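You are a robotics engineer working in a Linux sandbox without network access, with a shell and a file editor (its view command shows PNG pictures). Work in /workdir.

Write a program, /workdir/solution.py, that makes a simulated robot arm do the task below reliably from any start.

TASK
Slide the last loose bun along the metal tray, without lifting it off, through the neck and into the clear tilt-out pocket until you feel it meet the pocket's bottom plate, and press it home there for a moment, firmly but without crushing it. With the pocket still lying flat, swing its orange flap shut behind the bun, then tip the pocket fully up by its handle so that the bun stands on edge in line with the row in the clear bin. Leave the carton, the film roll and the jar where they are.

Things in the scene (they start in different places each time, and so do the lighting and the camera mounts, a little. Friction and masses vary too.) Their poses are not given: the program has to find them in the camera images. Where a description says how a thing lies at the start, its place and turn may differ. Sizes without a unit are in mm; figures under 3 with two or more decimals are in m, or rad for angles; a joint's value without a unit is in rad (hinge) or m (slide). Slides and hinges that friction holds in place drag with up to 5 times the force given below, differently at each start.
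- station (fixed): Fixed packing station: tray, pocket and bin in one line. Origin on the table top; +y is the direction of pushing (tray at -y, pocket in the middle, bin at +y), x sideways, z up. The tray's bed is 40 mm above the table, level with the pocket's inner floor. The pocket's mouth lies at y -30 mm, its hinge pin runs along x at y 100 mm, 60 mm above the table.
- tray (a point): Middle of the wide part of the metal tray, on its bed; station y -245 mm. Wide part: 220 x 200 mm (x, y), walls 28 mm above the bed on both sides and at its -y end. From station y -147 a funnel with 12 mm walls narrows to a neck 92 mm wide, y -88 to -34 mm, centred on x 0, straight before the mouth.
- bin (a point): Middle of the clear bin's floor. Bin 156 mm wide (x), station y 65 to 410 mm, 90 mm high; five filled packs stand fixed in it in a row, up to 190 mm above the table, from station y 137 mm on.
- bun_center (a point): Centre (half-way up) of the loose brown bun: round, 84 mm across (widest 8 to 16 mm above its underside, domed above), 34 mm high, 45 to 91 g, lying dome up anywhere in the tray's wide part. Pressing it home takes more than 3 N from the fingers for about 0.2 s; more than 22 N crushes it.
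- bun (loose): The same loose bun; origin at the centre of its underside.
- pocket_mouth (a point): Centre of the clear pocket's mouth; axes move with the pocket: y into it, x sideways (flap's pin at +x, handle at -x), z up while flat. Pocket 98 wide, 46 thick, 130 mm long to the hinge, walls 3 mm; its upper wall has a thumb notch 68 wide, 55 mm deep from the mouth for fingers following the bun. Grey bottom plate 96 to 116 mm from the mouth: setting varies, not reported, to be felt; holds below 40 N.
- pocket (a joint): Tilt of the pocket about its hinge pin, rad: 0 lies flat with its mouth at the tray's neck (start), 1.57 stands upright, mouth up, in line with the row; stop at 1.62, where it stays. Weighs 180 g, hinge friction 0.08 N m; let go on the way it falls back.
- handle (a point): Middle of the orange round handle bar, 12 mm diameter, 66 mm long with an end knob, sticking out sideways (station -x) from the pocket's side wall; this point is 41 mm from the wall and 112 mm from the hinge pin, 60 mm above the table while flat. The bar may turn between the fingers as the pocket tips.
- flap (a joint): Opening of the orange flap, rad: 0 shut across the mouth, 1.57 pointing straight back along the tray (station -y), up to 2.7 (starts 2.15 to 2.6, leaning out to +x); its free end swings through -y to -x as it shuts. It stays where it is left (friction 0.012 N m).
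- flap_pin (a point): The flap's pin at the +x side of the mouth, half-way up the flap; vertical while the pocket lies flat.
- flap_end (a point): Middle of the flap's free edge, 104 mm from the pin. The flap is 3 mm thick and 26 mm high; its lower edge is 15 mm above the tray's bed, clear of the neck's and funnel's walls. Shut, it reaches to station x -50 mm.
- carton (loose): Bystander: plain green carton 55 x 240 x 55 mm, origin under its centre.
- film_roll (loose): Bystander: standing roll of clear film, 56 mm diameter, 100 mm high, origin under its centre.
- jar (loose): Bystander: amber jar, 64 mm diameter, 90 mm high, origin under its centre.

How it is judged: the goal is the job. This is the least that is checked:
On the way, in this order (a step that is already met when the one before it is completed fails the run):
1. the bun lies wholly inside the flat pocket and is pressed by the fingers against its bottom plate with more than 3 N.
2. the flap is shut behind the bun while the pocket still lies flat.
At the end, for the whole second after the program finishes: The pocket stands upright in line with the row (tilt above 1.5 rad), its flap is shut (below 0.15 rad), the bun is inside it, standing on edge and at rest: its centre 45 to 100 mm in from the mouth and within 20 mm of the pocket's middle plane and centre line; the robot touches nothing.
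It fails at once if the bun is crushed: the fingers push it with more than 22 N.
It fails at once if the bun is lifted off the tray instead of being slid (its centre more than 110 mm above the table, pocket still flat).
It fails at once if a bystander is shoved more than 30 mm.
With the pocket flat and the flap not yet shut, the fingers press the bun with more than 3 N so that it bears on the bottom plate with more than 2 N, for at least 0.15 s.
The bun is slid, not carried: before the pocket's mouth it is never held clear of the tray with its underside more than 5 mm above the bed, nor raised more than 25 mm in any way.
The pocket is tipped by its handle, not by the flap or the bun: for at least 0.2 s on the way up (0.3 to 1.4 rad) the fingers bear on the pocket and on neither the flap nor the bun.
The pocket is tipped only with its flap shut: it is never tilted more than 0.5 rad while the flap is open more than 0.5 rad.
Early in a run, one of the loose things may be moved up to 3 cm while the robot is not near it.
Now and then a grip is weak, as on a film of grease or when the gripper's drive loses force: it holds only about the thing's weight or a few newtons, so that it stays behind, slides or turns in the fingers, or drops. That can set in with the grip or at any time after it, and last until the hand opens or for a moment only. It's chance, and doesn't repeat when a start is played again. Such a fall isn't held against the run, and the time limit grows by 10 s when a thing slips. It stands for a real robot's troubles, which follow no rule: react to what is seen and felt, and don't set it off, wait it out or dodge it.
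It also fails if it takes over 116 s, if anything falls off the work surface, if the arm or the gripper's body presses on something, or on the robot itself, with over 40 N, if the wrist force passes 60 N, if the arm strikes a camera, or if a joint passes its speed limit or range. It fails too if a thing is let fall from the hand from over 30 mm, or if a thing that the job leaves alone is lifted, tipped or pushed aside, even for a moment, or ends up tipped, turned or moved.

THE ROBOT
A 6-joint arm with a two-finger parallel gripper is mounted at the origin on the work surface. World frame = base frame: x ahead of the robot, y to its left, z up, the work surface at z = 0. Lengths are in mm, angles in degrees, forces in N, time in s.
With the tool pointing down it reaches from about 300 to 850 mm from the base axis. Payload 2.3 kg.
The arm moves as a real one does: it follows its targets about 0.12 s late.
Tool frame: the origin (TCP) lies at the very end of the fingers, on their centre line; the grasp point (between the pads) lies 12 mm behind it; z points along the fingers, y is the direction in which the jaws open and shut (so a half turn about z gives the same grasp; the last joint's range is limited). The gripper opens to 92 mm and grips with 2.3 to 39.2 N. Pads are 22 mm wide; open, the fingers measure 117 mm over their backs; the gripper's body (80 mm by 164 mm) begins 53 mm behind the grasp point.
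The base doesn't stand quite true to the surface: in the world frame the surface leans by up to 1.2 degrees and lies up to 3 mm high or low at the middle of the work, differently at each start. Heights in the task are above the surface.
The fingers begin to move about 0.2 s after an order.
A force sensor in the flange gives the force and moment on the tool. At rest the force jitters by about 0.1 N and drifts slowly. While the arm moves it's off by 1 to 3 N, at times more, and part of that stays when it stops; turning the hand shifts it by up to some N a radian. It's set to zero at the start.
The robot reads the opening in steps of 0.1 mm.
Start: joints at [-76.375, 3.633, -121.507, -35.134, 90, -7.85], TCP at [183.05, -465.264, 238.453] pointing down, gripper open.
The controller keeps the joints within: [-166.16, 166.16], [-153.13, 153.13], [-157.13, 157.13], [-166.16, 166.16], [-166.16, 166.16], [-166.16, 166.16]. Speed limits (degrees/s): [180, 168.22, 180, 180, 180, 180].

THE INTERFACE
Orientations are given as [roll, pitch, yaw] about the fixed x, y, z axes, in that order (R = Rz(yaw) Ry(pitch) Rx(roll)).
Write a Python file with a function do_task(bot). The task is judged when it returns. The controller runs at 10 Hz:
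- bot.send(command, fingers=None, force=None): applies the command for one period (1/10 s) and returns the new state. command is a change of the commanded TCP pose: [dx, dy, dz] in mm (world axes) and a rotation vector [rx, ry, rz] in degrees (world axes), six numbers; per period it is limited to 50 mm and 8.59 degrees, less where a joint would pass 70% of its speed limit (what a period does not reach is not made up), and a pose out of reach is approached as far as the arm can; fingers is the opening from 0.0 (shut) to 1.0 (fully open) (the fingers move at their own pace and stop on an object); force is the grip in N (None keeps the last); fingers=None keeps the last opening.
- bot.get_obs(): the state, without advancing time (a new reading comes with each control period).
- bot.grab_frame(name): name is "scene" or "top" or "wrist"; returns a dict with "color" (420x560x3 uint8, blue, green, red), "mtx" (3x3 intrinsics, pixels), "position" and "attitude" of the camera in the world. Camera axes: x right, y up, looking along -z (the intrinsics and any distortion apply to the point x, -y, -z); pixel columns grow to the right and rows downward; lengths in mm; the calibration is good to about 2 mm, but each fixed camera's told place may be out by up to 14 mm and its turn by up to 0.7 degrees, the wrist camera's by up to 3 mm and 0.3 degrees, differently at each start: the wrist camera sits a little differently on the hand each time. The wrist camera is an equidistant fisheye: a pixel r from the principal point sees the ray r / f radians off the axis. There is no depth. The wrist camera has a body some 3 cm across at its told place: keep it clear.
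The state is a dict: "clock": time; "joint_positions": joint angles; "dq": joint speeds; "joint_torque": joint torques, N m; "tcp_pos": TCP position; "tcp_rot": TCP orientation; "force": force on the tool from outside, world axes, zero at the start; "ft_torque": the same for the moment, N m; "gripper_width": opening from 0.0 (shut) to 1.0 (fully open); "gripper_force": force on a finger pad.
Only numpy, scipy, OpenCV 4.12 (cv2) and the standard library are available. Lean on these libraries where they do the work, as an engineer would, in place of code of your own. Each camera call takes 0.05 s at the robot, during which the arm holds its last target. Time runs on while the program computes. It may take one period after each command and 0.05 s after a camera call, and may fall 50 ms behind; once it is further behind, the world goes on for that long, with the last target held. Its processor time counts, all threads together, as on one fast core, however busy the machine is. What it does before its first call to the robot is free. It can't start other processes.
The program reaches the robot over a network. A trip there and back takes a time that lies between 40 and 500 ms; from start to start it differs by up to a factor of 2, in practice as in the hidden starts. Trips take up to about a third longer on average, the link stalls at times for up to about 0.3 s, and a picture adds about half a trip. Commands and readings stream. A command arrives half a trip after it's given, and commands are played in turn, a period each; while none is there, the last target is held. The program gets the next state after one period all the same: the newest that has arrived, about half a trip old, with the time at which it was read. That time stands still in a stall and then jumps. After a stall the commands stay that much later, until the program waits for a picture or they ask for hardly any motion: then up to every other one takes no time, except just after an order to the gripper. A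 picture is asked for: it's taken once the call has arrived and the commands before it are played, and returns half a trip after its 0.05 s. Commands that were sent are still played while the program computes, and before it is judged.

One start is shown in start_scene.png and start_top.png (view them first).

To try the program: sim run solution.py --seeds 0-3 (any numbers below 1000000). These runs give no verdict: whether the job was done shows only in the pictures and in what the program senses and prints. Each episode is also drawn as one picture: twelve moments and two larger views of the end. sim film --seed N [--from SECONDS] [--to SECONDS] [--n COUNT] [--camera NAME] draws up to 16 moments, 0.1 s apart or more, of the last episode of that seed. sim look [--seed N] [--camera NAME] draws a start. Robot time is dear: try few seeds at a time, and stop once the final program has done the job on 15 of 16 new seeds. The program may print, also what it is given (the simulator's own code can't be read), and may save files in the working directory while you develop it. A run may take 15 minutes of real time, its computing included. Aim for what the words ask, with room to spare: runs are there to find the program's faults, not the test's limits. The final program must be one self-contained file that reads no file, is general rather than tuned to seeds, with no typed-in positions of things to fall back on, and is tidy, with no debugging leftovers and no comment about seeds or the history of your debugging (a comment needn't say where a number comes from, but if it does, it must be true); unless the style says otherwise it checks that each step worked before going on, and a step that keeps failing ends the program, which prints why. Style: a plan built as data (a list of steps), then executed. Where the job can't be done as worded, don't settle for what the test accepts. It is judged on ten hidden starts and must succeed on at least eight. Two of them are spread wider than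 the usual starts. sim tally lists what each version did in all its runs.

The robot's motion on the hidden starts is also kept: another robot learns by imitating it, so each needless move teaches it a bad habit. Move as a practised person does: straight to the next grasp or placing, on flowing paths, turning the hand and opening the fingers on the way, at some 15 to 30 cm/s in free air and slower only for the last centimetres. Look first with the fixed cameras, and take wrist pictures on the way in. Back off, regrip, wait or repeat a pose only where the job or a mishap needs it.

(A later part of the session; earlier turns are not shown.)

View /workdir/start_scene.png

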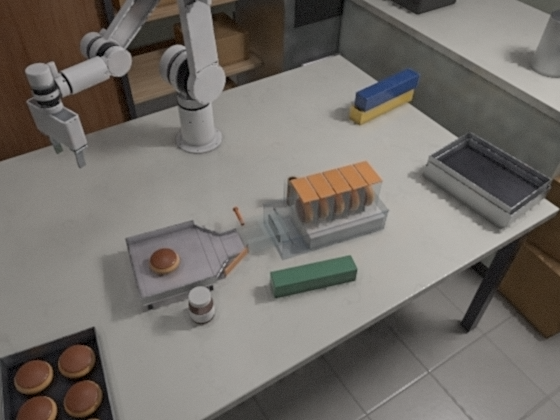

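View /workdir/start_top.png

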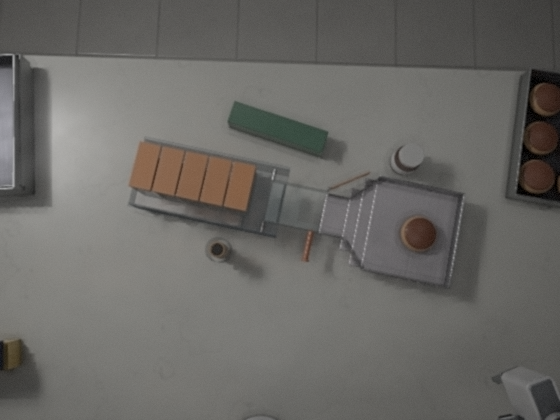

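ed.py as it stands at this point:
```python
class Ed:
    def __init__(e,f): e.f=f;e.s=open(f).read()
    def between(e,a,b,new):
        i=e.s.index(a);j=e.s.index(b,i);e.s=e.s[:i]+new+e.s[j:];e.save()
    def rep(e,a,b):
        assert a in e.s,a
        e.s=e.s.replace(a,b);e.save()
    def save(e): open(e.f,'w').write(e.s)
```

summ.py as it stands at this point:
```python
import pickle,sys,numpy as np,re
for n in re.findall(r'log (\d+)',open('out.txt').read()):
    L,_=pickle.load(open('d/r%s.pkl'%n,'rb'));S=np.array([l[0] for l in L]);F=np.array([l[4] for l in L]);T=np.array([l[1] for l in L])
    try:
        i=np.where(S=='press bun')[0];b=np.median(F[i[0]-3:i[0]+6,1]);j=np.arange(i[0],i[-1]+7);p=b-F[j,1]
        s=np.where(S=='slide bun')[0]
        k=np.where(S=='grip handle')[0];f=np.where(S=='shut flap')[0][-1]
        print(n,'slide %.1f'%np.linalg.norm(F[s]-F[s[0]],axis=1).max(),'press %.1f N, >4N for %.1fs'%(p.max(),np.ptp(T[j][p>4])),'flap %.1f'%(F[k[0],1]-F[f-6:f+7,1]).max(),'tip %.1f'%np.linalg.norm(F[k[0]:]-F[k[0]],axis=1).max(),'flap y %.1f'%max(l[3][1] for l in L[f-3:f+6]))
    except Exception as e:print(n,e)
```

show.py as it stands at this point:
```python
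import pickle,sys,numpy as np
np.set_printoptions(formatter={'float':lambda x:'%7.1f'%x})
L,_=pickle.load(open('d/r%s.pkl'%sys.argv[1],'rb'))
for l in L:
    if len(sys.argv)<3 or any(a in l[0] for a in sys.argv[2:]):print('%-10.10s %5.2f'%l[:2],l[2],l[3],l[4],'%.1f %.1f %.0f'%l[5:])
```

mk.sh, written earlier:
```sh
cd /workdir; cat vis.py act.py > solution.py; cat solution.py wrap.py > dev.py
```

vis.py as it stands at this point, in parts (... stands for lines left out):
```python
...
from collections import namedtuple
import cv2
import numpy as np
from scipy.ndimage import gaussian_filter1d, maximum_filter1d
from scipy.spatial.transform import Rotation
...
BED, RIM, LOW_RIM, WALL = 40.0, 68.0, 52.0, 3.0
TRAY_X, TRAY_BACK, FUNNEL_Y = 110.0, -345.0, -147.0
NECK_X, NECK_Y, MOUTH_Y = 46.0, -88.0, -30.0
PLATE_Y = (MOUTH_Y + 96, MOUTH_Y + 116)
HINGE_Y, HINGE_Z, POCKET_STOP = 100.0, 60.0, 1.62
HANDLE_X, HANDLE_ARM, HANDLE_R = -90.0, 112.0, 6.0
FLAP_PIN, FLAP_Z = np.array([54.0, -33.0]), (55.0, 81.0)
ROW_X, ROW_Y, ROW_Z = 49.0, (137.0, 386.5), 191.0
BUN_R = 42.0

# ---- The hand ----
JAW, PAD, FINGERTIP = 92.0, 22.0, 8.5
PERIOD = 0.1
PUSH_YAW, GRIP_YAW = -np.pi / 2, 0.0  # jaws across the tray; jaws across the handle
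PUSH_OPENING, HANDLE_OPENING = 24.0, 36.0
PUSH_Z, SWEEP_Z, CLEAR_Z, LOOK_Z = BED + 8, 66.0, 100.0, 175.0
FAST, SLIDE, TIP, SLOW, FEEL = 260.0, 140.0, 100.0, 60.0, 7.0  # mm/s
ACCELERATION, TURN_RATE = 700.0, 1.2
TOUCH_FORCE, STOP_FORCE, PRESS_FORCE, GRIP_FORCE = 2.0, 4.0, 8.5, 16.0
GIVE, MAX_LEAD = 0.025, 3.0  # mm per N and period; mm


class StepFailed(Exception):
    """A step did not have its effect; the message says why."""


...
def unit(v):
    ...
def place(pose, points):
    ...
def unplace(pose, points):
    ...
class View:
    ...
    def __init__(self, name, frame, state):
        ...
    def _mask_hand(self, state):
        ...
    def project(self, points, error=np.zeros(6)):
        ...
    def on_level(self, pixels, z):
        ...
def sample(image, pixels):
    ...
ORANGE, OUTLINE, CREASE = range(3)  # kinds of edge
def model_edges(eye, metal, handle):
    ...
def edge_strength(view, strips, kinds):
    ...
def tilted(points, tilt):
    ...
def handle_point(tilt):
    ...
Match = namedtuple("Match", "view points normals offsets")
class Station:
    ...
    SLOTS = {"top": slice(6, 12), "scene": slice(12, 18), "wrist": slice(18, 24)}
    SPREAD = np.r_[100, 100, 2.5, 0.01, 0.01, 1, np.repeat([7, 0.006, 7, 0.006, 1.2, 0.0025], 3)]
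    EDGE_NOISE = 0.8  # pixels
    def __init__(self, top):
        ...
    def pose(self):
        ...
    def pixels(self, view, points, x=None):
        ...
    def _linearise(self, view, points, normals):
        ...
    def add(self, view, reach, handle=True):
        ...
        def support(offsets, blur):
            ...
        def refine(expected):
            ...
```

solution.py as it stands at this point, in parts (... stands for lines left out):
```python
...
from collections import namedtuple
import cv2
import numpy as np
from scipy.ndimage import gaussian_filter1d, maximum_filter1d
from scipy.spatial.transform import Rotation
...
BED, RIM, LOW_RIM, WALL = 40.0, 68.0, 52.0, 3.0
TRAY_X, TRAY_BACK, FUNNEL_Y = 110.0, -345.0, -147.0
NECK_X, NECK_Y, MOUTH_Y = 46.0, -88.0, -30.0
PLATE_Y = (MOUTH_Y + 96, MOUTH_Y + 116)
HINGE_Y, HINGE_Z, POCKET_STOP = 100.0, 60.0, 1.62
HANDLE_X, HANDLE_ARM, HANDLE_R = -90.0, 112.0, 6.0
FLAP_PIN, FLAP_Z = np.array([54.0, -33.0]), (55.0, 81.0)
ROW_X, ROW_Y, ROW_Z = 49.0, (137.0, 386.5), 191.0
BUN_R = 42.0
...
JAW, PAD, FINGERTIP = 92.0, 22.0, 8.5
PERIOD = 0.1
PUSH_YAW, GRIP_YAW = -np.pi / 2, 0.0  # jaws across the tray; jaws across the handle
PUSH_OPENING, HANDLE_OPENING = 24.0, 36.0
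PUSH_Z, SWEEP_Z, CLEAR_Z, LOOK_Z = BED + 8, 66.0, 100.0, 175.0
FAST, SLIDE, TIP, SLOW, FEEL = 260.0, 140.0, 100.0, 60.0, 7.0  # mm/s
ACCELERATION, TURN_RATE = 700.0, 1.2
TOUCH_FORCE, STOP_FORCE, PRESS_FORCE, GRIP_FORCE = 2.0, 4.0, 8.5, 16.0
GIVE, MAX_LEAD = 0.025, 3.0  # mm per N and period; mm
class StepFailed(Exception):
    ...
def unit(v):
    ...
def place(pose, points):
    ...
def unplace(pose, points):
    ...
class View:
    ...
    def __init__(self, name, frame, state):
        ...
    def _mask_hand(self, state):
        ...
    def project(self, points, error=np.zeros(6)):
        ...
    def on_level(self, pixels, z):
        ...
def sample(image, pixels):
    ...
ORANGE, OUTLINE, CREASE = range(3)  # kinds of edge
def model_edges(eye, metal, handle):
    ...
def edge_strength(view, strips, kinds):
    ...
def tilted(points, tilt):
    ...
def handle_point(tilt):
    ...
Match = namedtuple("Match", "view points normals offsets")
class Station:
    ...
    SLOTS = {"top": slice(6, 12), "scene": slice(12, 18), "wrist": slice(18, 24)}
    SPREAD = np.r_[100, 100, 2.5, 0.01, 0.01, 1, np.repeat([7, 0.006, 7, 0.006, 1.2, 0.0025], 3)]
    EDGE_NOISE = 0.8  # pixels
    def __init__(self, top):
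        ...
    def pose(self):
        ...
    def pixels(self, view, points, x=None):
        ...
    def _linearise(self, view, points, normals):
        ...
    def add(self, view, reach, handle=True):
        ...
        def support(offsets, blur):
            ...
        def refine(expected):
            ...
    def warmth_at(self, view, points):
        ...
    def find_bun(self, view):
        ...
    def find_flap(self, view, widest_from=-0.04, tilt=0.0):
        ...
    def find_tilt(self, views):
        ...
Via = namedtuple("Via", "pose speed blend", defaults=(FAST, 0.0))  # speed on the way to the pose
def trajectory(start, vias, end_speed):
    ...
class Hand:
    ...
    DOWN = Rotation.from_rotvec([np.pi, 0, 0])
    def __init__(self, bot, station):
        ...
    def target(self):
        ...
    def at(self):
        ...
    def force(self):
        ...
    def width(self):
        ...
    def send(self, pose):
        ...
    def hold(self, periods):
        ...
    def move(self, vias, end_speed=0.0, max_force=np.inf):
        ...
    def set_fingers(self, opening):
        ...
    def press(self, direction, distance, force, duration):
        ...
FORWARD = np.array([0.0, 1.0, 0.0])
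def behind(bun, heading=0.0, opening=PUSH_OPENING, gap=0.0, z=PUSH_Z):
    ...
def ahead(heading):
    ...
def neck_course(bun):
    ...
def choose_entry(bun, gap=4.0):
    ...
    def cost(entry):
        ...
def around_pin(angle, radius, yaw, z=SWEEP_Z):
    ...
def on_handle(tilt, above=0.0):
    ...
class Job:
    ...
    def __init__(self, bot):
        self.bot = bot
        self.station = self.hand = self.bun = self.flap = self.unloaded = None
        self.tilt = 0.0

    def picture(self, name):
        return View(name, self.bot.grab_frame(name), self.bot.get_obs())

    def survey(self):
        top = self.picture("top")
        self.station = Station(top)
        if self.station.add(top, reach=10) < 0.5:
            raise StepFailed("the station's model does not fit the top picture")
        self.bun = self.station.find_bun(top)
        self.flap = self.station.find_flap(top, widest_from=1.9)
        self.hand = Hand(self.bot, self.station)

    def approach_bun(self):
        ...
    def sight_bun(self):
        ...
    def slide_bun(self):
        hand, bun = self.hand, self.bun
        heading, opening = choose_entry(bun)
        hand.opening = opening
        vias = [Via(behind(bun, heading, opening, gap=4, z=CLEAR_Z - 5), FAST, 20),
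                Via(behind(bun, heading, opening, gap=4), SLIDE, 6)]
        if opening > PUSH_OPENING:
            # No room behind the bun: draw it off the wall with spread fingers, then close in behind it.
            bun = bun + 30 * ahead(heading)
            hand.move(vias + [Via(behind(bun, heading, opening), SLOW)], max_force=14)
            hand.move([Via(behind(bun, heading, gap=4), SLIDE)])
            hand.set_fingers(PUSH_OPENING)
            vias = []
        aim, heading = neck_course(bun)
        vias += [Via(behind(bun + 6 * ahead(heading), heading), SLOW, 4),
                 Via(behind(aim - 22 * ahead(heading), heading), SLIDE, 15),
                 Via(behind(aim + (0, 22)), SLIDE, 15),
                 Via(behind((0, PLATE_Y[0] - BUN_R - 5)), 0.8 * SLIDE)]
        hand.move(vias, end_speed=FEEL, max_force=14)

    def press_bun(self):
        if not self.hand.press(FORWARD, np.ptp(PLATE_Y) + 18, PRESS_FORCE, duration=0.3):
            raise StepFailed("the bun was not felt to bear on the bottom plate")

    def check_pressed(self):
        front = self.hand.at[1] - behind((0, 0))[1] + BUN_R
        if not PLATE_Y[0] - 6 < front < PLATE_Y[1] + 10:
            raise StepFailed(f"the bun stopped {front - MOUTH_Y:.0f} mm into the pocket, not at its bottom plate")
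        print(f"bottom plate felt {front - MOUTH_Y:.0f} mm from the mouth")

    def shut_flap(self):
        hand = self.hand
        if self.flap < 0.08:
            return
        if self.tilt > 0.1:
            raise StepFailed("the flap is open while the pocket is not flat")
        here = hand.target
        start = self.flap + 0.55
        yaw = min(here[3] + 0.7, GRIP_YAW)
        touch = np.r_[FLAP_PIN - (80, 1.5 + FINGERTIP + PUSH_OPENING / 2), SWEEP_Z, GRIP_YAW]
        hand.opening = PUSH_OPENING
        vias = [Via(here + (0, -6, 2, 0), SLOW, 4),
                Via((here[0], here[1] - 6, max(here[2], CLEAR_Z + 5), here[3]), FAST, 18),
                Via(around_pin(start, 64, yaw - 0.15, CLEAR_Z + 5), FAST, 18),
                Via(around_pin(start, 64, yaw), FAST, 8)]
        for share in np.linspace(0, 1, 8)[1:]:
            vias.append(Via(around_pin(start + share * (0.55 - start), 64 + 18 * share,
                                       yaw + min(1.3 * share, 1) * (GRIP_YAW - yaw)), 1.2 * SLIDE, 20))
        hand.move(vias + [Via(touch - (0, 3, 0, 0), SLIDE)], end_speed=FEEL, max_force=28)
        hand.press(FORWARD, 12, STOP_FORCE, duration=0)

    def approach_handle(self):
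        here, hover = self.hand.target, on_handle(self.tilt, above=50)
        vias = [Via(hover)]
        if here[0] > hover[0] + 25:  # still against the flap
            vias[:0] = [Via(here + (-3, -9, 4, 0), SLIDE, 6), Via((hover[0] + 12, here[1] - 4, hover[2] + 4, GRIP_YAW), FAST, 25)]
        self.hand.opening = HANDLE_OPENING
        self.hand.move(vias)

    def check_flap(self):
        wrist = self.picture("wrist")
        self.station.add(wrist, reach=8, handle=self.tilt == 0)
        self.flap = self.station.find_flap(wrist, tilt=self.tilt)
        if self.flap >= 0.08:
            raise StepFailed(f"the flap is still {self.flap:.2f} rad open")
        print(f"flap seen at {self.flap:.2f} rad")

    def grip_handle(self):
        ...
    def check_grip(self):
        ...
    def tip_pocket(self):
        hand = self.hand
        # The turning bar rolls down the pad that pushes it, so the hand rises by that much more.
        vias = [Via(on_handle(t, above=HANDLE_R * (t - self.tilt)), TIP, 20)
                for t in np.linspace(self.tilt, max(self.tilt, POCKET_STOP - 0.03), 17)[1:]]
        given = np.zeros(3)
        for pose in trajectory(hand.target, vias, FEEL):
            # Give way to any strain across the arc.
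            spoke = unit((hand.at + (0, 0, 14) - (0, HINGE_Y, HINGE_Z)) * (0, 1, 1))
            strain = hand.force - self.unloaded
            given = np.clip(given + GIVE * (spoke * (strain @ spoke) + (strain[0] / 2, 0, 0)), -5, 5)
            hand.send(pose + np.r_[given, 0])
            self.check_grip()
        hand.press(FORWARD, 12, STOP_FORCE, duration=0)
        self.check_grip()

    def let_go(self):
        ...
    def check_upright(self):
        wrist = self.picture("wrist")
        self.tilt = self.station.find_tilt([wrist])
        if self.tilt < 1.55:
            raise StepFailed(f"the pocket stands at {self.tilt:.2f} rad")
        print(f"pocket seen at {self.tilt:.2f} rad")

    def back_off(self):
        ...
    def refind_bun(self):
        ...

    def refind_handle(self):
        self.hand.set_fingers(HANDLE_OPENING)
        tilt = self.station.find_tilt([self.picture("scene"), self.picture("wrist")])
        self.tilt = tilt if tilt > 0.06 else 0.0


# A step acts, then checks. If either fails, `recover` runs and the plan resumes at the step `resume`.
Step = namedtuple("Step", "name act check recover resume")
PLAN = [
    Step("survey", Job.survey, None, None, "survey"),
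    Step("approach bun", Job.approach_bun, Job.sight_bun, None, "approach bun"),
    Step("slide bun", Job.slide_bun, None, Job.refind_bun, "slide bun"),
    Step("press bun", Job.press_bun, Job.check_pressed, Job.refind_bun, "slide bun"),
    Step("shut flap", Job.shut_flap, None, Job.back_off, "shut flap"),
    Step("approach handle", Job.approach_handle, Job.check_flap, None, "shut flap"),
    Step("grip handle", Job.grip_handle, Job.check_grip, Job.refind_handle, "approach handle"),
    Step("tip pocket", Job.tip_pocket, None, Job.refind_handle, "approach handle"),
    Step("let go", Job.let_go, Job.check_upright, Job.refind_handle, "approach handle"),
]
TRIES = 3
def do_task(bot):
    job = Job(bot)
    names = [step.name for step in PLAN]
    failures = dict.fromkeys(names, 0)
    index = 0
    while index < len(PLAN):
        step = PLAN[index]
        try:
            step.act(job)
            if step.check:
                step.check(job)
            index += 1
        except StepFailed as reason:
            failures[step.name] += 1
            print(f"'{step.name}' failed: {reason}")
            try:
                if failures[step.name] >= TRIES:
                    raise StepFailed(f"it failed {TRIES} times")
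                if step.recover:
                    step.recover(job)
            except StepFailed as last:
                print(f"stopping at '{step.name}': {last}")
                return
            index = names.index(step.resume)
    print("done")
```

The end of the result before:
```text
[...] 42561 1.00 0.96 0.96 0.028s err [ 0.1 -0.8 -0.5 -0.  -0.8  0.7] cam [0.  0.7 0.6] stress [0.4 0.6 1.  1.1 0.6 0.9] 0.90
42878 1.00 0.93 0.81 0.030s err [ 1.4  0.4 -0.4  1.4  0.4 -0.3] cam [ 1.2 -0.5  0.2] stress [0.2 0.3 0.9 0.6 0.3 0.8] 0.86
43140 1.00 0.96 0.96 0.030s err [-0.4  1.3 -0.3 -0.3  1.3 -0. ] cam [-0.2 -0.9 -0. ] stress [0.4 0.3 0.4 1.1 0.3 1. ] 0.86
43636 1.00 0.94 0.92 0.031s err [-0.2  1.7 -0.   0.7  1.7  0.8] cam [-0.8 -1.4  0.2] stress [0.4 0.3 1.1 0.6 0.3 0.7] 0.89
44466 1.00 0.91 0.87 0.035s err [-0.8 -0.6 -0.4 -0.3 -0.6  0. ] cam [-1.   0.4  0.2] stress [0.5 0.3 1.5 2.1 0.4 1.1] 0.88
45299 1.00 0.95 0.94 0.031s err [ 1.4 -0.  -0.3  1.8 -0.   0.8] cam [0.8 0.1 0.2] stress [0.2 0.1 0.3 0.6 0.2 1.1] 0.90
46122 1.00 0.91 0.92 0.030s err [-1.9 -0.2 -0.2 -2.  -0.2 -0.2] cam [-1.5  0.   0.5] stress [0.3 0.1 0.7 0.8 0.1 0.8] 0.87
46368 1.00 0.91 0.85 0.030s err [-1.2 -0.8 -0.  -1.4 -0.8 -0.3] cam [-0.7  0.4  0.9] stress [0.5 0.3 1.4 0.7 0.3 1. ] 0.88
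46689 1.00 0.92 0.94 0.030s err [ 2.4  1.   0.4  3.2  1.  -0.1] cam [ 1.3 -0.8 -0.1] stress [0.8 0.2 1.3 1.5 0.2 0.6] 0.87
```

```bash
cd /workdir; python3 - <<'E'
from ed import Ed
v=Ed('vis.py');v.rep("92.0, 22.0, 8.5","92.0, 22.0, 9.5")
a=Ed('act.py')
a.rep("touch - (0, 3, 0, 0)","touch - (0, 5, 0, 0)")
a.rep("hand.press(FORWARD, 12, STOP_FORCE, duration=0)\n\n    def approach","hand.press(FORWARD, 15, STOP_FORCE, duration=0)\n\n    def approach")
a.rep("self.flap + 0.55","self.flap + 0.62")
a.between("        vias += [Via(behind(bun + 6","    def press_bun",'''        near_plate = behind((0, PLATE_Y[0] - BUN_R - 6))
        course = [Via(behind(bun + 6 * ahead(heading), heading), SLOW, 4),
                  Via(behind(aim - 22 * ahead(heading), heading), SLIDE, 15),
                  Via(behind(aim + (0, 22)), SLIDE, 15),
                  Via(near_plate, 0.8 * SLIDE)]
        vias += [via for via in course if via.pose[1] <= near_plate[1] and behind(bun)[1] < near_plate[1]]
        hand.move(vias, end_speed=FEEL, max_force=14)

''')
a.rep("np.ptp(PLATE_Y) + 18","np.ptp(PLATE_Y) + 20")
a.rep("PLATE_Y[0] - 6 < front","PLATE_Y[0] - 8 < front")
a.rep('''        if self.flap < 0.08:
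            return
''','')
a.rep("if self.flap >= 0.08:","if not self.flap_is_shut():")
a.rep("if self.tilt < 1.55:","if not self.is_upright():")
a.rep('''    def survey(self):''','''    def flap_is_shut(self):
        return self.flap < 0.07

    def is_upright(self):
        return self.tilt > 1.575

    def survey(self):''')
a.rep("            vias[:0] = [Via(here + (-3, -9, 4, 0), SLIDE, 6), Via((hover[0] + 12, here[1] - 4, hover[2] + 4, GRIP_YAW), FAST, 25)]",
"""            vias[:0] = [Via(here + (-5, -12, 4, 0), SLIDE, 8),
                        Via((hover[0] + 12, here[1] - 11, hover[2] + 4, GRIP_YAW), FAST, 25)]""")
a.between("# A step acts","TRIES = 3",'''# A step acts, then checks, unless `skip_if` holds. If either fails, `recover` runs and the plan
# resumes at the step named by `resume`.
Step = namedtuple("Step", "name act resume check recover skip_if", defaults=(None, None, None))
PLAN = [
    Step("survey", Job.survey, resume="survey"),
    Step("approach bun", Job.approach_bun, check=Job.sight_bun, resume="approach bun"),
    Step("slide bun", Job.slide_bun, recover=Job.refind_bun, resume="slide bun"),
    Step("press bun", Job.press_bun, check=Job.check_pressed, recover=Job.refind_bun, resume="slide bun"),
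    Step("shut flap", Job.shut_flap, skip_if=Job.flap_is_shut, recover=Job.back_off, resume="shut flap"),
    Step("approach handle", Job.approach_handle, check=Job.check_flap, skip_if=Job.is_upright,
         recover=Job.refind_handle, resume="shut flap"),
    Step("grip handle", Job.grip_handle, check=Job.check_grip, skip_if=Job.is_upright,
         recover=Job.refind_handle, resume="approach handle"),
    Step("tip pocket", Job.tip_pocket, check=Job.check_grip, skip_if=Job.is_upright,
         recover=Job.refind_handle, resume="approach handle"),
    Step("let go", Job.let_go, check=Job.check_upright, recover=Job.refind_handle, resume="approach handle"),
]
''')
a.rep("duration=0)\n        self.check_grip()\n","duration=0)\n")
a.rep('''            step.act(job)
            if step.check:
                step.check(job)
''','''            if not (step.skip_if and step.skip_if(job)):
                step.act(job)
                if step.check:
                    step.check(job)
''')
a.rep('''        print(f"pocket seen at {self.tilt:.2f} rad")''','''        print(f"pocket seen upright at {self.tilt:.2f} rad")''')
a.rep("flap seen at","flap seen shut at")
E
sh mk.sh; sim run dev.py --seeds 1-8 > out.txt; grep -v -e printed -e drawn -e "approach bun \[" out.txt | cut -c1-150; python3 summ.py
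```

```text
seed 1: ran (24.24 s, 0.05 s of it while the program computed)
  peaks (forces smoothed over 0.04 s; joint_speed as a share of its limit): {'wrist_N': 15.72, 'joint_speed': 0.4}
      2.8 slide bun [ -17. -223.] 2.48 0.0 [ 591.8 -279.8   39.5  541.3  -35.    41.5] [ 0.47 -0.07 11.65]
    bottom plate felt 111 mm from the mouth
    flap seen shut at 0.01 rad
     16.1 grip handle [ -17. -223.] 0.01 0.0 [ 590.3 -280.5   39.9  539.5  -35.8   41. ] [ 0.21  0.33 11.72]
    pocket seen upright at 1.62 rad
    done
    log 42878
seed 2: ran (22.52 s, 0.05 s of it while the program computed)
  peaks (forces smoothed over 0.04 s; joint_speed as a share of its limit): {'wrist_N': 15.36, 'joint_speed': 0.41}
      2.6 slide bun [  11. -184.] 2.33 0.0 [ 526.4 -347.7   34.9  570.2 -101.6   39. ] [  0.96   0.15 -10.1 ]
    bottom plate felt 105 mm from the mouth
    flap seen shut at -0.01 rad
     14.1 grip handle [  11. -184.] -0.01 0.0 [ 526.6 -349.8   35.1  570.2 -103.7   38.8] [  0.85  -0.25 -10.03]
    pocket seen upright at 1.62 rad
    done
    log 42264
seed 3: ran (22.16 s, 0.06 s of it while the program computed)
  peaks (forces smoothed over 0.04 s; joint_speed as a share of its limit): {'wrist_N': 16.64, 'joint_speed': 0.43}
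      2.8 slide bun [  38. -254.] 2.2 0.0 [ 568.5 -188.7   38.   558.5   61.1   40.1] [ 0.5  -0.29  2.3 ]
    bottom plate felt 99 mm from the mouth
    flap seen shut at 0.02 rad
     13.8 grip handle [  38. -254.] 0.02 0.0 [ 568.3 -188.6   38.2  558.3   61.2   39.5] [ 0.31 -0.53  2.29]
    pocket seen upright at 1.62 rad
    done
    log 41463
seed 4: ran (21.87 s, 0.06 s of it while the program computed)
  peaks (forces smoothed over 0.04 s; joint_speed as a share of its limit): {'wrist_N': 11.92, 'joint_speed': 0.39}
      2.6 slide bun [  11. -192.] 2.47 0.0 [ 512.3 -236.2   40.9  557.2    9.7   41.1] [  0.04   0.04 -10.34]
    bottom plate felt 100 mm from the mouth
    flap seen shut at 0.01 rad
     13.8 grip handle [  11. -192.] 0.01 0.0 [ 512.4 -235.2   41.3  557.2   10.7   40.4] [ -0.22  -0.12 -10.33]
    pocket seen upright at 1.62 rad
    done
    log 42561
seed 5: ran (27.07 s, 0.05 s of it while the program computed)
  peaks (forces smoothed over 0.04 s; joint_speed as a share of its limit): {'wrist_N': 18.25, 'joint_speed': 0.4}
      3.3 slide bun [ -48. -226.] 2.42 0.0 [ 570.2 -121.1   36.8  594.8  127.6   39.9] [ 0.71  0.12 -5.64]
    bottom plate felt 114 mm from the mouth
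    flap seen shut at 0.01 rad
     18.4 grip handle [ -48. -226.] 0.01 0.0 [ 571.  -119.8   36.5  595.5  128.9   40.1] [ 0.81 -0.24 -5.63]
    pocket seen upright at 1.62 rad
    done
    log 42309
seed 6: ran (26.07 s)
  peaks (forces smoothed over 0.04 s; joint_speed as a share of its limit): {'wrist_N': 16.51, 'joint_speed': 0.41}
      2.8 slide bun [  24. -260.] 2.42 0.0 [ 544.8 -298.    42.5  556.4  -48.3   42.9] [ 0.11  0.29 -2.66]
    bottom plate felt 115 mm from the mouth
    flap seen shut at 0.01 rad
     17.4 grip handle [  24. -260.] 0.01 0.0 [ 546.3 -297.3   42.7  557.8  -47.6   43.1] [ 0.12  0.69 -2.65]
    pocket seen upright at 1.62 rad
    done
    log 46368
seed 7: ran (23.79 s, 0.05 s of it while the program computed)
  peaks (forces smoothed over 0.04 s; joint_speed as a share of its limit): {'wrist_N': 14.33, 'joint_speed': 0.42}
      2.8 slide bun [  -2. -161.] 2.3 0.0 [ 512.6 -258.7   37.2  540.9  -10.4   41.1] [ 0.88 -0.1  -6.51]
    bottom plate felt 114 mm from the mouth
    flap seen shut at 0.02 rad
     16.0 grip handle [  -2. -161.] 0.02 0.0 [ 512.4 -258.2   37.4  540.6   -9.8   41.3] [ 0.89 -0.4  -6.49]
    pocket seen upright at 1.62 rad
    done
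    log 39202
seed 8: ran (25.04 s)
  peaks (forces smoothed over 0.04 s; joint_speed as a share of its limit): {'wrist_N': 14.72, 'joint_speed': 0.39}
      3.1 slide bun [  38. -173.] 2.56 0.0 [ 585.8 -254.2   40.4  553.6   -6.3   41.9] [ 0.35 -0.05  7.39]
    bottom plate felt 115 mm from the mouth
    flap seen shut at -0.01 rad
     17.3 grip handle [  38. -173.] -0.01 0.0 [ 584.9 -254.9   40.7  552.6   -7.    41.1] [ 0.1  -0.01  7.42]
    pocket seen upright at 1.63 rad
    done
    log 45299
8 run
42878 slide 1.7 press 10.4 N, >4N for 0.8s flap 8.9 tip 16.4 flap y -56.2
42264 slide 1.7 press 9.4 N, >4N for 0.7s flap 8.7 tip 16.2 flap y -58.0
41463 slide 1.8 press 8.9 N, >4N for 0.8s flap 8.1 tip 16.1 flap y -55.1
42561 slide 2.2 press 9.3 N, >4N for 0.8s flap 8.8 tip 11.8 flap y -54.3
42309 slide 2.9 press 9.4 N, >4N for 0.8s flap 9.2 tip 20.3 flap y -53.8
46368 slide 2.3 press 10.4 N, >4N for 0.9s flap 8.8 tip 17.2 flap y -55.4
39202 slide 1.9 press 9.4 N, >4N for 0.7s flap 10.4 tip 14.2 flap y -55.7
45299 slide 4.8 press 9.3 N, >4N for 0.8s flap 8.9 tip 15.2 flap y -55.6
```

```bash
cd /workdir; sed -i 's/GIVE, MAX_LEAD = 0.025, 3.0/GIVE, MAX_LEAD = 0.025, 3.7/; s/100.0, 60.0, 7.0/100.0, 60.0, 8.0/' vis.py; sh mk.sh
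(cat dev.py; cat <<'E'
def stage(job):
    if getattr(job,'staged',0): return
    job.staged=1;h=job.hand;b=job.bun
    g=np.array([np.clip(b[0]*1.3,-56,56),-301 if b[0]>30 else -292 if b[0]<0 else -284]);u=unit(g-b);th=np.arctan2(u[0],-u[1]);y=PUSH_YAW+th
    h.move([Via((*(b-60*u),100,y)),Via((*(b-60*u),48,y)),Via((*(g-51*u),48,y),50),Via((*(g-58*u),48,y)),Via((*(g-58*u),120,y))])
    job.bun=g;job.approach_bun();job.sight_bun();print('entry',job.bun,choose_entry(job.bun))
PLAN.insert(2,Step('stage',stage,resume='stage'))
def HOOK(s,a,b):
    n=sum(l[0]=='tip pocket' for l in s.log);k={41463:2,42309:7}.get(int(s.fr[0][1]['position'][0]*100),12)
    if s.step=='tip pocket' and n>=k and sum(f[0]=='scene' for f in s.fr)==0: return a,2.3
    return a,b
E
) > dev2.py; for s in 3 5 6; do sim run dev2.py --seeds $s; done > out.txt; grep -v -e printed -e "approach bun \[" out.txt | cut -c1-150; python3 summ.py
```

```text
seed 3: ran (31.34 s, 0.1 s of it while the program computed)
  peaks (forces smoothed over 0.04 s; joint_speed as a share of its limit): {'wrist_N': 15.99, 'joint_speed': 0.43}
    entry [  51. -298.] (np.float64(0.024901307063804418), np.float64(80.0))
      6.9 slide bun [  51. -298.] 2.2 0.0 [ 568.3 -188.7   38.   558.3   61.1   39.8] [ 0.43 -0.59  2.29]
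    bottom plate felt 98 mm from the mouth
    flap seen shut at 0.01 rad
     20.2 grip handle [  51. -298.] 0.01 0.0 [ 568.3 -188.7   38.   558.4   61.1   39.5] [ 0.37 -0.5   2.28]
    'tip pocket' failed: the handle is not between the fingers (opening 4.6 mm)
    flap seen shut at 0.02 rad
     24.0 grip handle [  51. -298.] 0.02 0.0 [ 568.3 -188.6   37.9  558.3   61.2   39.5] [ 0.37 -0.54  2.29]
    pocket seen upright at 1.62 rad
    done
    log 41463
seed 3 drawn, picture: /workdir/pics/film_36_3.png
1 run
seed 5: ran (33.45 s, 0.11 s of it while the program computed)
  peaks (forces smoothed over 0.04 s; joint_speed as a share of its limit): {'wrist_N': 41.04, 'joint_speed': 0.4}
    entry [ -56. -291.] (np.float64(0.0199488771885189), np.float64(80.0))
      8.0 slide bun [ -56. -291.] 2.42 0.0 [ 570.1 -121.1   36.6  594.1  127.8   40.2] [ 0.83  0.11 -5.49]
    bottom plate felt 114 mm from the mouth
    flap seen shut at 0.01 rad
     24.8 grip handle [ -56. -291.] 0.01 0.0 [ 570.8 -119.7   36.5  594.9  129.1   40.2] [ 0.84 -0.1  -5.53]
    pocket seen upright at 1.62 rad
    done
    log 42309
seed 5 drawn, picture: /workdir/pics/film_37_5.png
1 run
seed 6: ran (30.84 s, 0.1 s of it while the program computed)
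  peaks (forces smoothed over 0.04 s; joint_speed as a share of its limit): {'wrist_N': 36.01, 'joint_speed': 0.41}
    entry [  31. -281.] (np.float64(0.1793388317988058), np.float64(73.0))
      6.7 slide bun [  31. -281.] 2.42 0.0 [ 545.  -298.1   42.7  556.4  -48.4   43.5] [ 0.18  0.33 -2.61]
    bottom plate felt 115 mm from the mouth
    flap seen shut at 0.01 rad
     22.4 grip handle [  31. -281.] 0.01 0.0 [ 546.2 -297.4   42.6  557.9  -47.7   43.4] [ 0.21  0.72 -2.69]
    pocket seen upright at 1.62 rad
    done
    log 46368
seed 6 drawn, picture: /workdir/pics/film_38_6.png
1 run
41463 slide 1.8 press 10.3 N, >4N for 0.8s flap 9.6 tip 16.9 flap y -55.1
42309 slide 1.8 press 11.9 N, >4N for 0.9s flap 10.6 tip 41.8 flap y -53.5
46368 slide 2.2 press 11.9 N, >4N for 1.0s flap 9.5 tip 35.9 flap y -55.1
```

```bash
cd /workdir; python3 show.py 42309 tip let | head -56; echo; python3 show.py 46368 tip let | head -50; echo;python3 show.py 41463 slide | head -42
```

```text
tip pocket 26.40 [  -88.0   -11.8    44.4] [  -87.3   -12.3    42.8] [   -3.5    -3.4     5.0] 11.6 16.0 -6
tip pocket 26.51 [  -88.0   -11.2    53.6] [  -87.3   -12.3    42.7] [   -5.0    -3.8     7.2] 11.6 16.0 -6
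tip pocket 26.59 [  -88.1    -9.8    63.3] [  -87.3   -12.3    42.7] [   -4.7    -3.4     7.1] 11.6 16.0 -6
tip pocket 26.69 [  -88.1    -7.7    72.9] [  -87.3   -12.3    42.8] [   -4.3    -3.3     4.6] 11.6 16.0 -6
tip pocket 26.76 [  -88.1    -4.7    82.3] [  -87.5   -12.3    43.2] [    7.6     0.4    -5.3] 11.6 16.0 -6
tip pocket 26.91 [  -88.0    -1.0    91.5] [  -87.6   -11.9    52.2] [    6.8    -1.6    -6.5] 11.6 16.0 -6
tip pocket 27.00 [  -87.9     3.4   100.3] [  -87.5   -10.8    61.9] [    5.9    -2.5    -6.3] 11.6 16.0 -6
tip pocket 27.10 [  -87.8     8.6   108.8] [  -87.4    -8.8    72.2] [    5.7    -3.1    -6.1] 11.6 16.0 -6
tip pocket 27.18 [  -87.7    14.3   116.8] [  -87.4    -6.6    80.2] [    5.2    -3.2    -5.8] 11.6 16.0 -6
tip pocket 27.30 [  -87.6    20.8   124.3] [  -87.3    -2.7    90.8] [    4.3    -4.0    -6.0] 11.6 16.0 -6
tip pocket 27.40 [  -87.6    27.8   131.2] [  -87.5     1.0    99.4] [    0.9    -7.8    -3.2] 12.0 2.3 -6
tip pocket 27.49 [  -87.5    35.2   137.7] [  -87.5     5.4   107.2] [    0.7    -7.6    -2.1] 12.4 2.3 -6
tip pocket 27.60 [  -87.5    43.2   143.4] [  -87.4    11.6   115.9] [   -0.7    -8.2    -2.0] 13.2 2.3 -6
tip pocket 27.69 [  -87.5    51.6   148.5] [  -87.4    17.4   122.8] [   -0.2    -8.2    -1.4] 14.2 2.3 -6
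tip pocket 27.80 [  -87.5    60.4   152.9] [  -87.4    25.3   130.5] [   -1.5    -7.8    -1.4] 15.7 2.3 -6
tip pocket 27.89 [  -87.5    69.6   156.5] [  -87.3    32.6   136.7] [   -1.6    -7.2    -1.1] 17.2 2.3 -6
tip pocket 27.99 [  -87.5    79.0   159.3] [  -87.3    40.8   142.8] [   -1.8    -7.8    -0.0] 18.4 2.3 -6
tip pocket 28.08 [  -87.5    88.6   161.3] [  -87.3    48.7   147.7] [   -3.3    -7.8     0.2] 19.4 2.3 -6
tip pocket 28.21 [  -87.5    98.0   162.4] [  -87.3    59.8   153.4] [   -3.3    -7.6     0.8] 21.2 2.3 -6
tip pocket 28.31 [  -87.5   102.2   162.8] [  -87.3    69.0   157.1] [   -3.5    -7.6     0.8] 23.0 2.3 -6
tip pocket 28.40 [  -87.5   103.0   162.8] [  -87.3    77.7   160.3] [   -4.5    -7.8     2.4] 22.0 2.3 -6
tip pocket 28.48 [  -87.5   103.8   162.8] [  -87.1    85.1   162.6] [   -4.3    -7.1     2.5] 17.6 2.2 -6
tip pocket 28.57 [  -87.5   104.6   162.8] [  -86.9    94.6   164.3] [   -3.6    -6.1     1.8] 12.0 2.3 -5
tip pocket 28.69 [  -87.5   105.4   162.8] [  -86.8   101.6   164.4] [   -2.6    -5.7     2.3] 11.9 2.3 -5
tip pocket 28.79 [  -87.5   105.9   162.8] [  -86.9   103.0   164.2] [   -1.0    -6.1     3.4] 11.9 2.3 -5
tip pocket 28.90 [  -87.5   106.7   162.8] [  -86.9   103.1   164.2] [    0.3    -6.4     2.7] 12.0 2.3 -6
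tip pocket 29.00 [  -87.5   106.8   162.8] [  -86.9   103.7   164.1] [   -0.2    -6.0     2.9] 12.0 2.3 -6
tip pocket 29.11 [  -87.5   107.4   162.8] [  -87.1   104.6   163.9] [   -0.0    -6.2     2.9] 12.0 2.3 -6
tip pocket 29.19 [  -87.5   108.2   162.8] [  -87.2   105.2   163.8] [   -0.3    -7.2     3.7] 12.0 2.3 -6
tip pocket 29.30 [  -87.5   108.9   162.8] [  -87.3   105.5   163.5] [   -0.2    -7.8     3.6] 12.7 2.3 -6
tip pocket 29.36 [  -87.5   109.2   162.8] [  -87.3   105.8   163.5] [   -0.8    -7.9     3.8] 13.2 2.3 -6
tip pocket 29.51 [  -87.5   109.5   162.8] [  -87.3   106.5   163.5] [    0.6    -7.6     2.6] 14.5 2.3 -6
tip pocket 29.60 [  -87.5   110.2   162.8] [  -87.3   107.2   163.5] [    0.2    -8.1     2.9] 16.0 2.3 -6
tip pocket 29.69 [  -87.5   110.9   162.8] [  -87.3   107.9   163.5] [   -0.3    -8.0     2.6] 17.3 2.3 -6
tip pocket 29.80 [  -87.5   111.6   162.8] [  -87.3   108.4   163.5] [    0.0    -8.1     2.4] 18.5 2.3 -6
tip pocket 29.90 [  -87.5   112.1   162.8] [  -87.3   108.7   163.5] [    0.5    -8.2     2.6] 19.2 2.3 -6
tip pocket 29.98 [  -87.5   112.4   162.8] [  -87.3   109.1   163.5] [    0.9    -8.3     2.4] 19.8 2.3 -6
tip pocket 30.10 [  -87.5   112.8   162.8] [  -87.3   110.0   163.5] [    0.8    -7.6     2.7] 21.6 2.3 -6
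tip pocket 30.20 [  -87.5   113.6   162.8] [  -87.3   110.7   163.5] [    0.9    -7.9     2.1] 23.0 2.3 -6
let go     30.30 [  -87.5   113.6   162.8] [  -87.3   111.3   163.5] [    1.0    -7.7     2.4] 24.2 2.3 -6
let go     30.38 [  -87.5   113.6   162.8] [  -87.3   111.6   163.5] [    1.0    -7.7     2.1] 24.9 2.3 -6
let go     30.50 [  -87.5   113.6   162.8] [  -87.3   112.0   163.5] [    1.6    -7.8     2.1] 25.7 2.3 -6
let go     30.61 [  -87.5   113.6   162.8] [  -86.8   109.1   162.9] [  -16.3   -34.7    23.2] 18.8 16.0 -6
let go     30.68 [  -87.5   113.6   162.8] [  -86.8   109.0   163.0] [  -16.4   -34.4    21.7] 18.6 15.9 -6
let go     30.78 [  -87.5   113.6   162.8] [  -87.1   110.8   163.2] [    4.7    -9.8     1.5] 23.3 3.5 -6
let go     30.88 [  -87.5   113.6   162.8] [  -88.3   113.6   162.9] [   -1.3    -3.1     0.0] 33.5 0.0 -6
let go     31.01 [  -87.5   113.6   165.9] [  -88.6   113.9   162.6] [   -1.2    -3.4    -0.2] 35.8 0.0 -5
let go     31.11 [  -87.5   113.6   175.0] [  -88.4   113.9   162.8] [   -1.4    -3.1    -0.2] 36.0 0.0 -5
let go     31.20 [  -87.5   113.6   190.3] [  -88.3   113.8   162.8] [   -1.4    -3.1    -0.3] 36.0 0.0 -5
let go     31.30 [  -87.5   113.6   205.6] [  -88.2   113.8   162.9] [   -1.4    -3.2    -0.2] 36.0 0.0 -5
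let go     31.38 [  -87.5   113.6   214.7] [  -88.2   113.8   163.8] [   -0.9    -3.3    -0.4] 36.0 0.0 -5
let go     31.48 [  -87.5   113.6   217.8] [  -88.8   113.5   169.8] [   -1.1    -2.8    -1.0] 36.0 0.0 -5

tip pocket 24.05 [  -88.0   -11.9    44.4] [  -87.3   -12.7    42.1] [   -3.2    -3.0     3.5] 11.6 16.0 -3
tip pocket 24.15 [  -88.0   -11.3    53.5] [  -87.3   -12.7    42.1] [   -4.6    -2.7     6.2] 11.6 16.0 -3
tip pocket 24.25 [  -88.0   -10.0    63.3] [  -87.3   -12.7    42.1] [   -4.5    -2.8     6.3] 11.6 16.0 -3
tip pocket 24.35 [  -88.0    -7.9    72.9] [  -87.3   -12.7    42.1] [   -1.4    -3.0     0.6] 11.6 16.0 -3
tip pocket 24.43 [  -87.9    -5.0    82.3] [  -87.5   -12.6    43.5] [   10.3    -5.4    -6.4] 11.6 16.0 -3
tip pocket 24.55 [  -87.7    -1.5    91.5] [  -87.6   -12.2    51.8] [    7.9    -5.9    -6.6] 11.6 16.0 -3
tip pocket 24.65 [  -87.6     2.8   100.3] [  -87.5   -11.0    62.4] [    6.5    -4.5    -6.0] 11.6 16.0 -3
tip pocket 24.71 [  -87.4     7.8   108.8] [  -87.4    -9.8    68.5] [    5.5    -4.3    -5.7] 11.6 16.0 -3
tip pocket 24.85 [  -87.3    13.4   116.8] [  -87.3    -6.0    82.1] [    6.0    -4.3    -6.2] 11.6 16.0 -3
tip pocket 24.94 [  -87.1    19.8   124.3] [  -87.3    -2.9    90.4] [    6.2    -4.4    -5.5] 11.6 16.0 -3
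tip pocket 25.02 [  -87.0    26.7   131.3] [  -87.2     0.5    97.7] [    5.7    -4.3    -5.9] 11.6 16.0 -3
tip pocket 25.13 [  -86.9    34.2   137.7] [  -87.2     5.7   106.9] [    5.2    -4.0    -5.2] 11.6 16.0 -3
tip pocket 25.25 [  -86.7    42.3   143.5] [  -87.1    12.1   116.3] [    4.2    -5.3    -4.9] 11.6 16.0 -3
tip pocket 25.35 [  -86.6    50.7   148.5] [  -87.0    18.3   123.8] [    3.5    -6.0    -4.1] 11.6 16.0 -3
tip pocket 25.45 [  -86.5    59.6   152.8] [  -86.9    25.0   130.8] [    2.4    -6.0    -3.3] 11.6 16.0 -3
tip pocket 25.55 [  -86.4    68.7   156.4] [  -87.3    32.5   136.8] [   -0.4    -5.8    -1.9] 14.4 2.3 -3
tip pocket 25.65 [  -86.4    78.2   159.2] [  -87.2    40.5   142.5] [   -1.9    -6.0    -2.1] 15.3 2.3 -3
tip pocket 25.74 [  -86.3    87.8   161.2] [  -87.2    48.1   147.1] [   -2.5    -5.5    -1.2] 16.5 2.3 -3
tip pocket 25.85 [  -86.3    97.3   162.3] [  -87.1    57.6   151.9] [   -2.5    -6.1    -0.7] 18.1 2.3 -3
tip pocket 25.91 [  -86.3   101.4   162.6] [  -87.0    62.9   154.1] [   -2.7    -6.2    -0.2] 19.3 2.3 -3
tip pocket 26.01 [  -86.3   102.2   162.6] [  -86.9    72.2   157.2] [   -3.7    -6.1     0.2] 22.2 2.3 -3
tip pocket 26.11 [  -86.3   103.0   162.6] [  -86.8    82.2   159.7] [   -5.4    -6.0     0.9] 26.7 2.3 -3
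tip pocket 26.23 [  -86.3   103.8   162.6] [  -86.7    94.3   161.6] [   -7.8    -5.4     2.9] 34.5 2.3 -3
tip pocket 26.34 [  -86.3   104.6   162.6] [  -86.6   100.4   162.5] [   -8.0    -5.3     3.2] 36.1 2.3 -3
tip pocket 26.42 [  -86.3   105.1   162.6] [  -86.4   101.8   162.9] [   -6.9    -5.6     3.8] 29.2 2.2 -3
tip pocket 26.53 [  -86.3   105.5   162.6] [  -86.1   102.9   163.2] [   -5.3    -5.1     2.3] 11.9 2.4 -3
tip pocket 26.65 [  -86.3   106.3   162.6] [  -86.1   103.6   163.1] [   -6.7    -4.6     3.9] 11.9 2.3 -3
tip pocket 26.74 [  -86.3   107.1   162.6] [  -86.1   104.3   163.1] [   -6.0    -4.8     4.0] 11.9 2.3 -3
tip pocket 26.84 [  -86.3   107.9   162.6] [  -86.1   104.9   163.0] [   -6.6    -4.7     4.3] 11.9 2.3 -3
tip pocket 26.95 [  -86.3   108.6   162.6] [  -86.1   105.3   163.0] [   -6.3    -5.6     4.6] 12.3 2.3 -3
tip pocket 27.05 [  -86.3   109.0   162.6] [  -86.1   106.0   163.0] [   -6.3    -6.0     5.1] 13.6 2.3 -3
tip pocket 27.15 [  -86.3   109.7   162.6] [  -86.1   106.8   163.0] [   -6.1    -5.8     4.8] 15.3 2.3 -3
tip pocket 27.23 [  -86.3   110.5   162.6] [  -86.1   107.5   163.0] [   -6.2    -6.0     5.3] 16.7 2.3 -3
tip pocket 27.35 [  -86.3   111.2   162.6] [  -86.1   108.3   163.0] [   -5.9    -6.2     5.5] 18.4 2.3 -3
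tip pocket 27.42 [  -86.3   112.0   162.6] [  -86.1   108.7   163.0] [   -5.8    -5.6     5.5] 19.0 2.3 -3
tip pocket 27.52 [  -86.3   112.4   162.6] [  -86.1   109.3   163.0] [   -5.6    -5.8     5.3] 20.2 2.3 -3
tip pocket 27.65 [  -86.3   113.0   162.6] [  -86.1   110.2   162.9] [   -5.2    -5.8     5.3] 22.1 2.3 -3
let go     27.75 [  -86.3   113.0   162.6] [  -86.1   111.0   162.9] [   -5.8    -5.8     5.2] 23.7 2.3 -3
let go     27.84 [  -86.3   113.0   162.6] [  -86.1   111.7   162.9] [   -5.9    -5.6     5.1] 25.0 2.3 -3
let go     27.94 [  -86.3   113.0   162.6] [  -86.1   112.1   162.9] [   -5.3    -5.9     5.2] 25.9 2.3 -3
let go     28.04 [  -86.3   113.0   162.6] [  -86.0   107.3   162.8] [  -13.5   -32.7    13.1] 15.2 16.0 -3
let go     28.12 [  -86.3   113.0   162.6] [  -85.9   107.2   162.8] [  -15.5   -32.6    14.5] 14.9 16.0 -3
let go     28.25 [  -86.3   113.0   162.6] [  -86.0   110.8   162.8] [   -5.0    -6.3     5.7] 23.1 2.9 -3
let go     28.35 [  -86.3   113.0   162.6] [  -86.6   113.5   162.3] [   -4.7    -0.7     0.2] 33.6 0.0 -3
let go     28.45 [  -86.3   113.0   165.7] [  -86.7   113.8   162.1] [   -5.1    -0.8    -0.2] 35.7 0.0 -3
let go     28.55 [  -86.3   113.0   174.8] [  -86.7   113.7   162.1] [   -4.9    -0.9    -0.3] 36.0 0.0 -3
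let go     28.64 [  -86.3   113.0   190.1] [  -86.8   113.6   162.1] [   -5.0    -0.9    -0.1] 36.0 0.0 -3
let go     28.75 [  -86.3   113.0   205.4] [  -86.8   113.5   162.1] [   -4.7    -1.2    -0.4] 36.0 0.0 -3
let go     28.85 [  -86.3   113.0   214.5] [  -87.9   113.4   163.6] [   -5.0    -1.3    -0.6] 36.0 0.0 -3
let go     28.95 [  -86.3   113.0   217.6] [  -88.0   113.5   172.2] [   -5.5    -0.2    -1.1] 36.0 0.0 -3

slide bun   7.05 [  -12.5  -242.3   173.1] [  -14.0  -240.4   174.7] [    0.2    -0.8    -0.4] 80.0 0.0 -88
slide bun   7.13 [   -7.8  -248.9   167.4] [  -14.0  -240.4   174.7] [    0.0    -1.1    -0.5] 80.0 0.0 -88
slide bun   7.23 [   -0.0  -259.7   158.0] [  -13.9  -240.9   174.6] [    0.3    -1.1    -0.6] 80.0 0.0 -88
slide bun   7.32 [   10.9  -274.8   144.7] [  -12.8  -242.7   173.6] [   -0.6    -0.3    -0.4] 80.0 0.0 -88
slide bun   7.44 [   22.9  -291.5   130.2] [   -7.5  -250.4   166.6] [   -0.7    -0.2    -0.4] 80.0 0.0 -88
slide bun   7.53 [   34.9  -308.2   115.6] [   -1.6  -258.5   158.8] [    1.3    -1.2    -0.8] 80.0 0.0 -87
slide bun   7.65 [   45.6  -323.0   101.9] [    5.4  -268.2   150.4] [   -0.3    -0.2     0.4] 80.0 0.0 -87
slide bun   7.75 [   51.0  -330.5    86.1] [   16.8  -283.6   138.5] [   -0.3    -0.1    -0.3] 80.0 0.0 -87
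slide bun   7.85 [   51.8  -331.7    71.5] [   28.8  -300.5   122.4] [   -0.3    -1.7     0.1] 80.0 0.0 -87
slide bun   7.95 [   51.8  -331.7    58.1] [   39.7  -316.2   106.7] [   -0.1    -0.5    -0.1] 80.0 0.0 -87
slide bun   8.04 [   51.8  -330.2    49.5] [   47.9  -327.2    93.7] [    0.3    -1.0    -0.2] 80.0 0.0 -86
slide bun   8.14 [   51.6  -324.1    48.0] [   51.4  -332.3    78.4] [    0.2    -0.9    -0.6] 80.0 0.0 -86
slide bun   8.25 [   51.5  -318.3    48.0] [   51.3  -332.6    62.8] [   -0.1    -0.2    -0.8] 80.0 0.0 -86
slide bun   8.34 [   51.4  -312.5    48.0] [   51.1  -332.5    53.2] [   -0.0    -1.4    -0.4] 80.0 0.0 -86
slide bun   8.43 [   51.2  -306.7    48.0] [   50.8  -329.9    48.3] [    0.1    -1.6    -0.8] 80.0 0.0 -86
slide bun   8.55 [   51.1  -300.9    48.0] [   51.0  -321.9    47.9] [    0.0    -1.3    -1.2] 80.0 0.1 -86
slide bun   8.65 [   50.9  -295.0    48.0] [   51.6  -315.8    49.6] [    0.5    -0.6    -0.4] 80.0 0.1 -86
slide bun   8.73 [   50.8  -291.8    48.0] [   51.9  -310.9    50.1] [   -0.1    -0.4    -1.0] 80.0 0.1 -86
slide bun   8.84 [   50.9  -294.4    48.0] [   51.6  -304.5    49.6] [   -0.2    -0.8    -0.4] 80.0 0.2 -86
slide bun   8.95 [   51.1  -302.0    48.0] [   51.2  -298.2    49.0] [    0.4    -0.8    -0.0] 80.0 0.2 -86
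slide bun   9.05 [   51.4  -313.2    48.0] [   51.0  -293.6    48.8] [    0.0    -0.1    -0.7] 80.0 0.2 -86
slide bun   9.12 [   51.6  -320.9    48.0] [   50.9  -292.8    48.8] [    0.1    -1.0    -0.3] 80.0 0.2 -86
slide bun   9.25 [   51.6  -323.4    48.0] [   51.3  -297.4    49.3] [   -0.2    -0.0    -0.2] 80.0 0.0 -86
slide bun   9.34 [   51.6  -323.4    48.0] [   51.8  -306.7    49.5] [   -0.6    -0.6    -0.6] 80.0 0.0 -86
slide bun   9.44 [   51.6  -323.4    48.0] [   52.2  -317.5    49.4] [   -0.2    -0.6    -0.4] 80.0 0.0 -86
slide bun   9.55 [   51.6  -323.4    48.0] [   51.9  -323.6    48.8] [    0.2    -0.9    -0.1] 80.0 0.0 -86
slide bun   9.63 [   51.6  -323.4    48.0] [   51.6  -324.3    48.5] [    0.1    -0.4    -0.4] 80.0 0.0 -86
slide bun   9.75 [   51.6  -323.4    48.0] [   51.5  -324.3    48.4] [    0.5    -0.4    -0.2] 76.3 0.0 -86
slide bun   9.83 [   51.6  -323.4    48.0] [   51.5  -324.2    48.4] [    0.2    -0.5    -0.4] 66.8 0.0 -86
slide bun   9.94 [   51.6  -323.4    48.0] [   51.4  -324.2    48.4] [    0.4    -0.4    -0.2] 52.9 0.0 -86
slide bun  10.03 [   51.6  -323.4    48.0] [   51.5  -324.2    48.5] [    0.2    -0.1    -0.6] 40.9 0.0 -86
slide bun  10.14 [   51.6  -323.4    48.0] [   51.6  -324.3    48.7] [    0.0    -0.3    -0.3] 27.5 0.0 -86
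slide bun  10.24 [   53.6  -321.5    48.0] [   51.6  -324.2    48.8] [    0.5    -0.6    -0.5] 24.5 0.0 -86
slide bun  10.32 [   57.1  -318.0    48.0] [   51.7  -324.1    48.8] [    0.1    -0.5    -0.6] 24.1 0.0 -86
slide bun  10.45 [   60.5  -314.5    48.0] [   51.8  -323.9    48.8] [   -0.2    -0.7    -0.6] 24.1 0.0 -86
slide bun  10.53 [   63.2  -309.5    48.0] [   52.0  -323.1    48.7] [   -0.2    -0.4    -0.7] 23.9 0.0 -85
slide bun  10.65 [   60.3  -299.4    48.0] [   55.1  -320.1    49.4] [   -0.8    -0.7    -1.8] 23.9 0.1 -81
slide bun  10.75 [   56.1  -286.5    48.0] [   58.9  -316.7    49.7] [    0.4    -0.5    -1.2] 23.9 0.0 -77
slide bun  10.82 [   52.0  -273.4    48.0] [   61.4  -313.7    49.7] [   -0.8     0.1    -0.3] 23.9 0.0 -73
slide bun  10.94 [   47.8  -260.4    48.0] [   62.7  -306.0    49.3] [    0.3    -1.1    -0.4] 23.9 0.1 -71
slide bun  11.03 [   43.7  -247.4    48.0] [   59.8  -296.6    48.7] [    0.0    -1.0    -0.2] 23.9 0.1 -70
slide bun  11.08 [   39.6  -234.4    48.0] [   56.5  -288.5    48.2] [    0.3     0.0    -1.3] 23.9 0.1 -70
```

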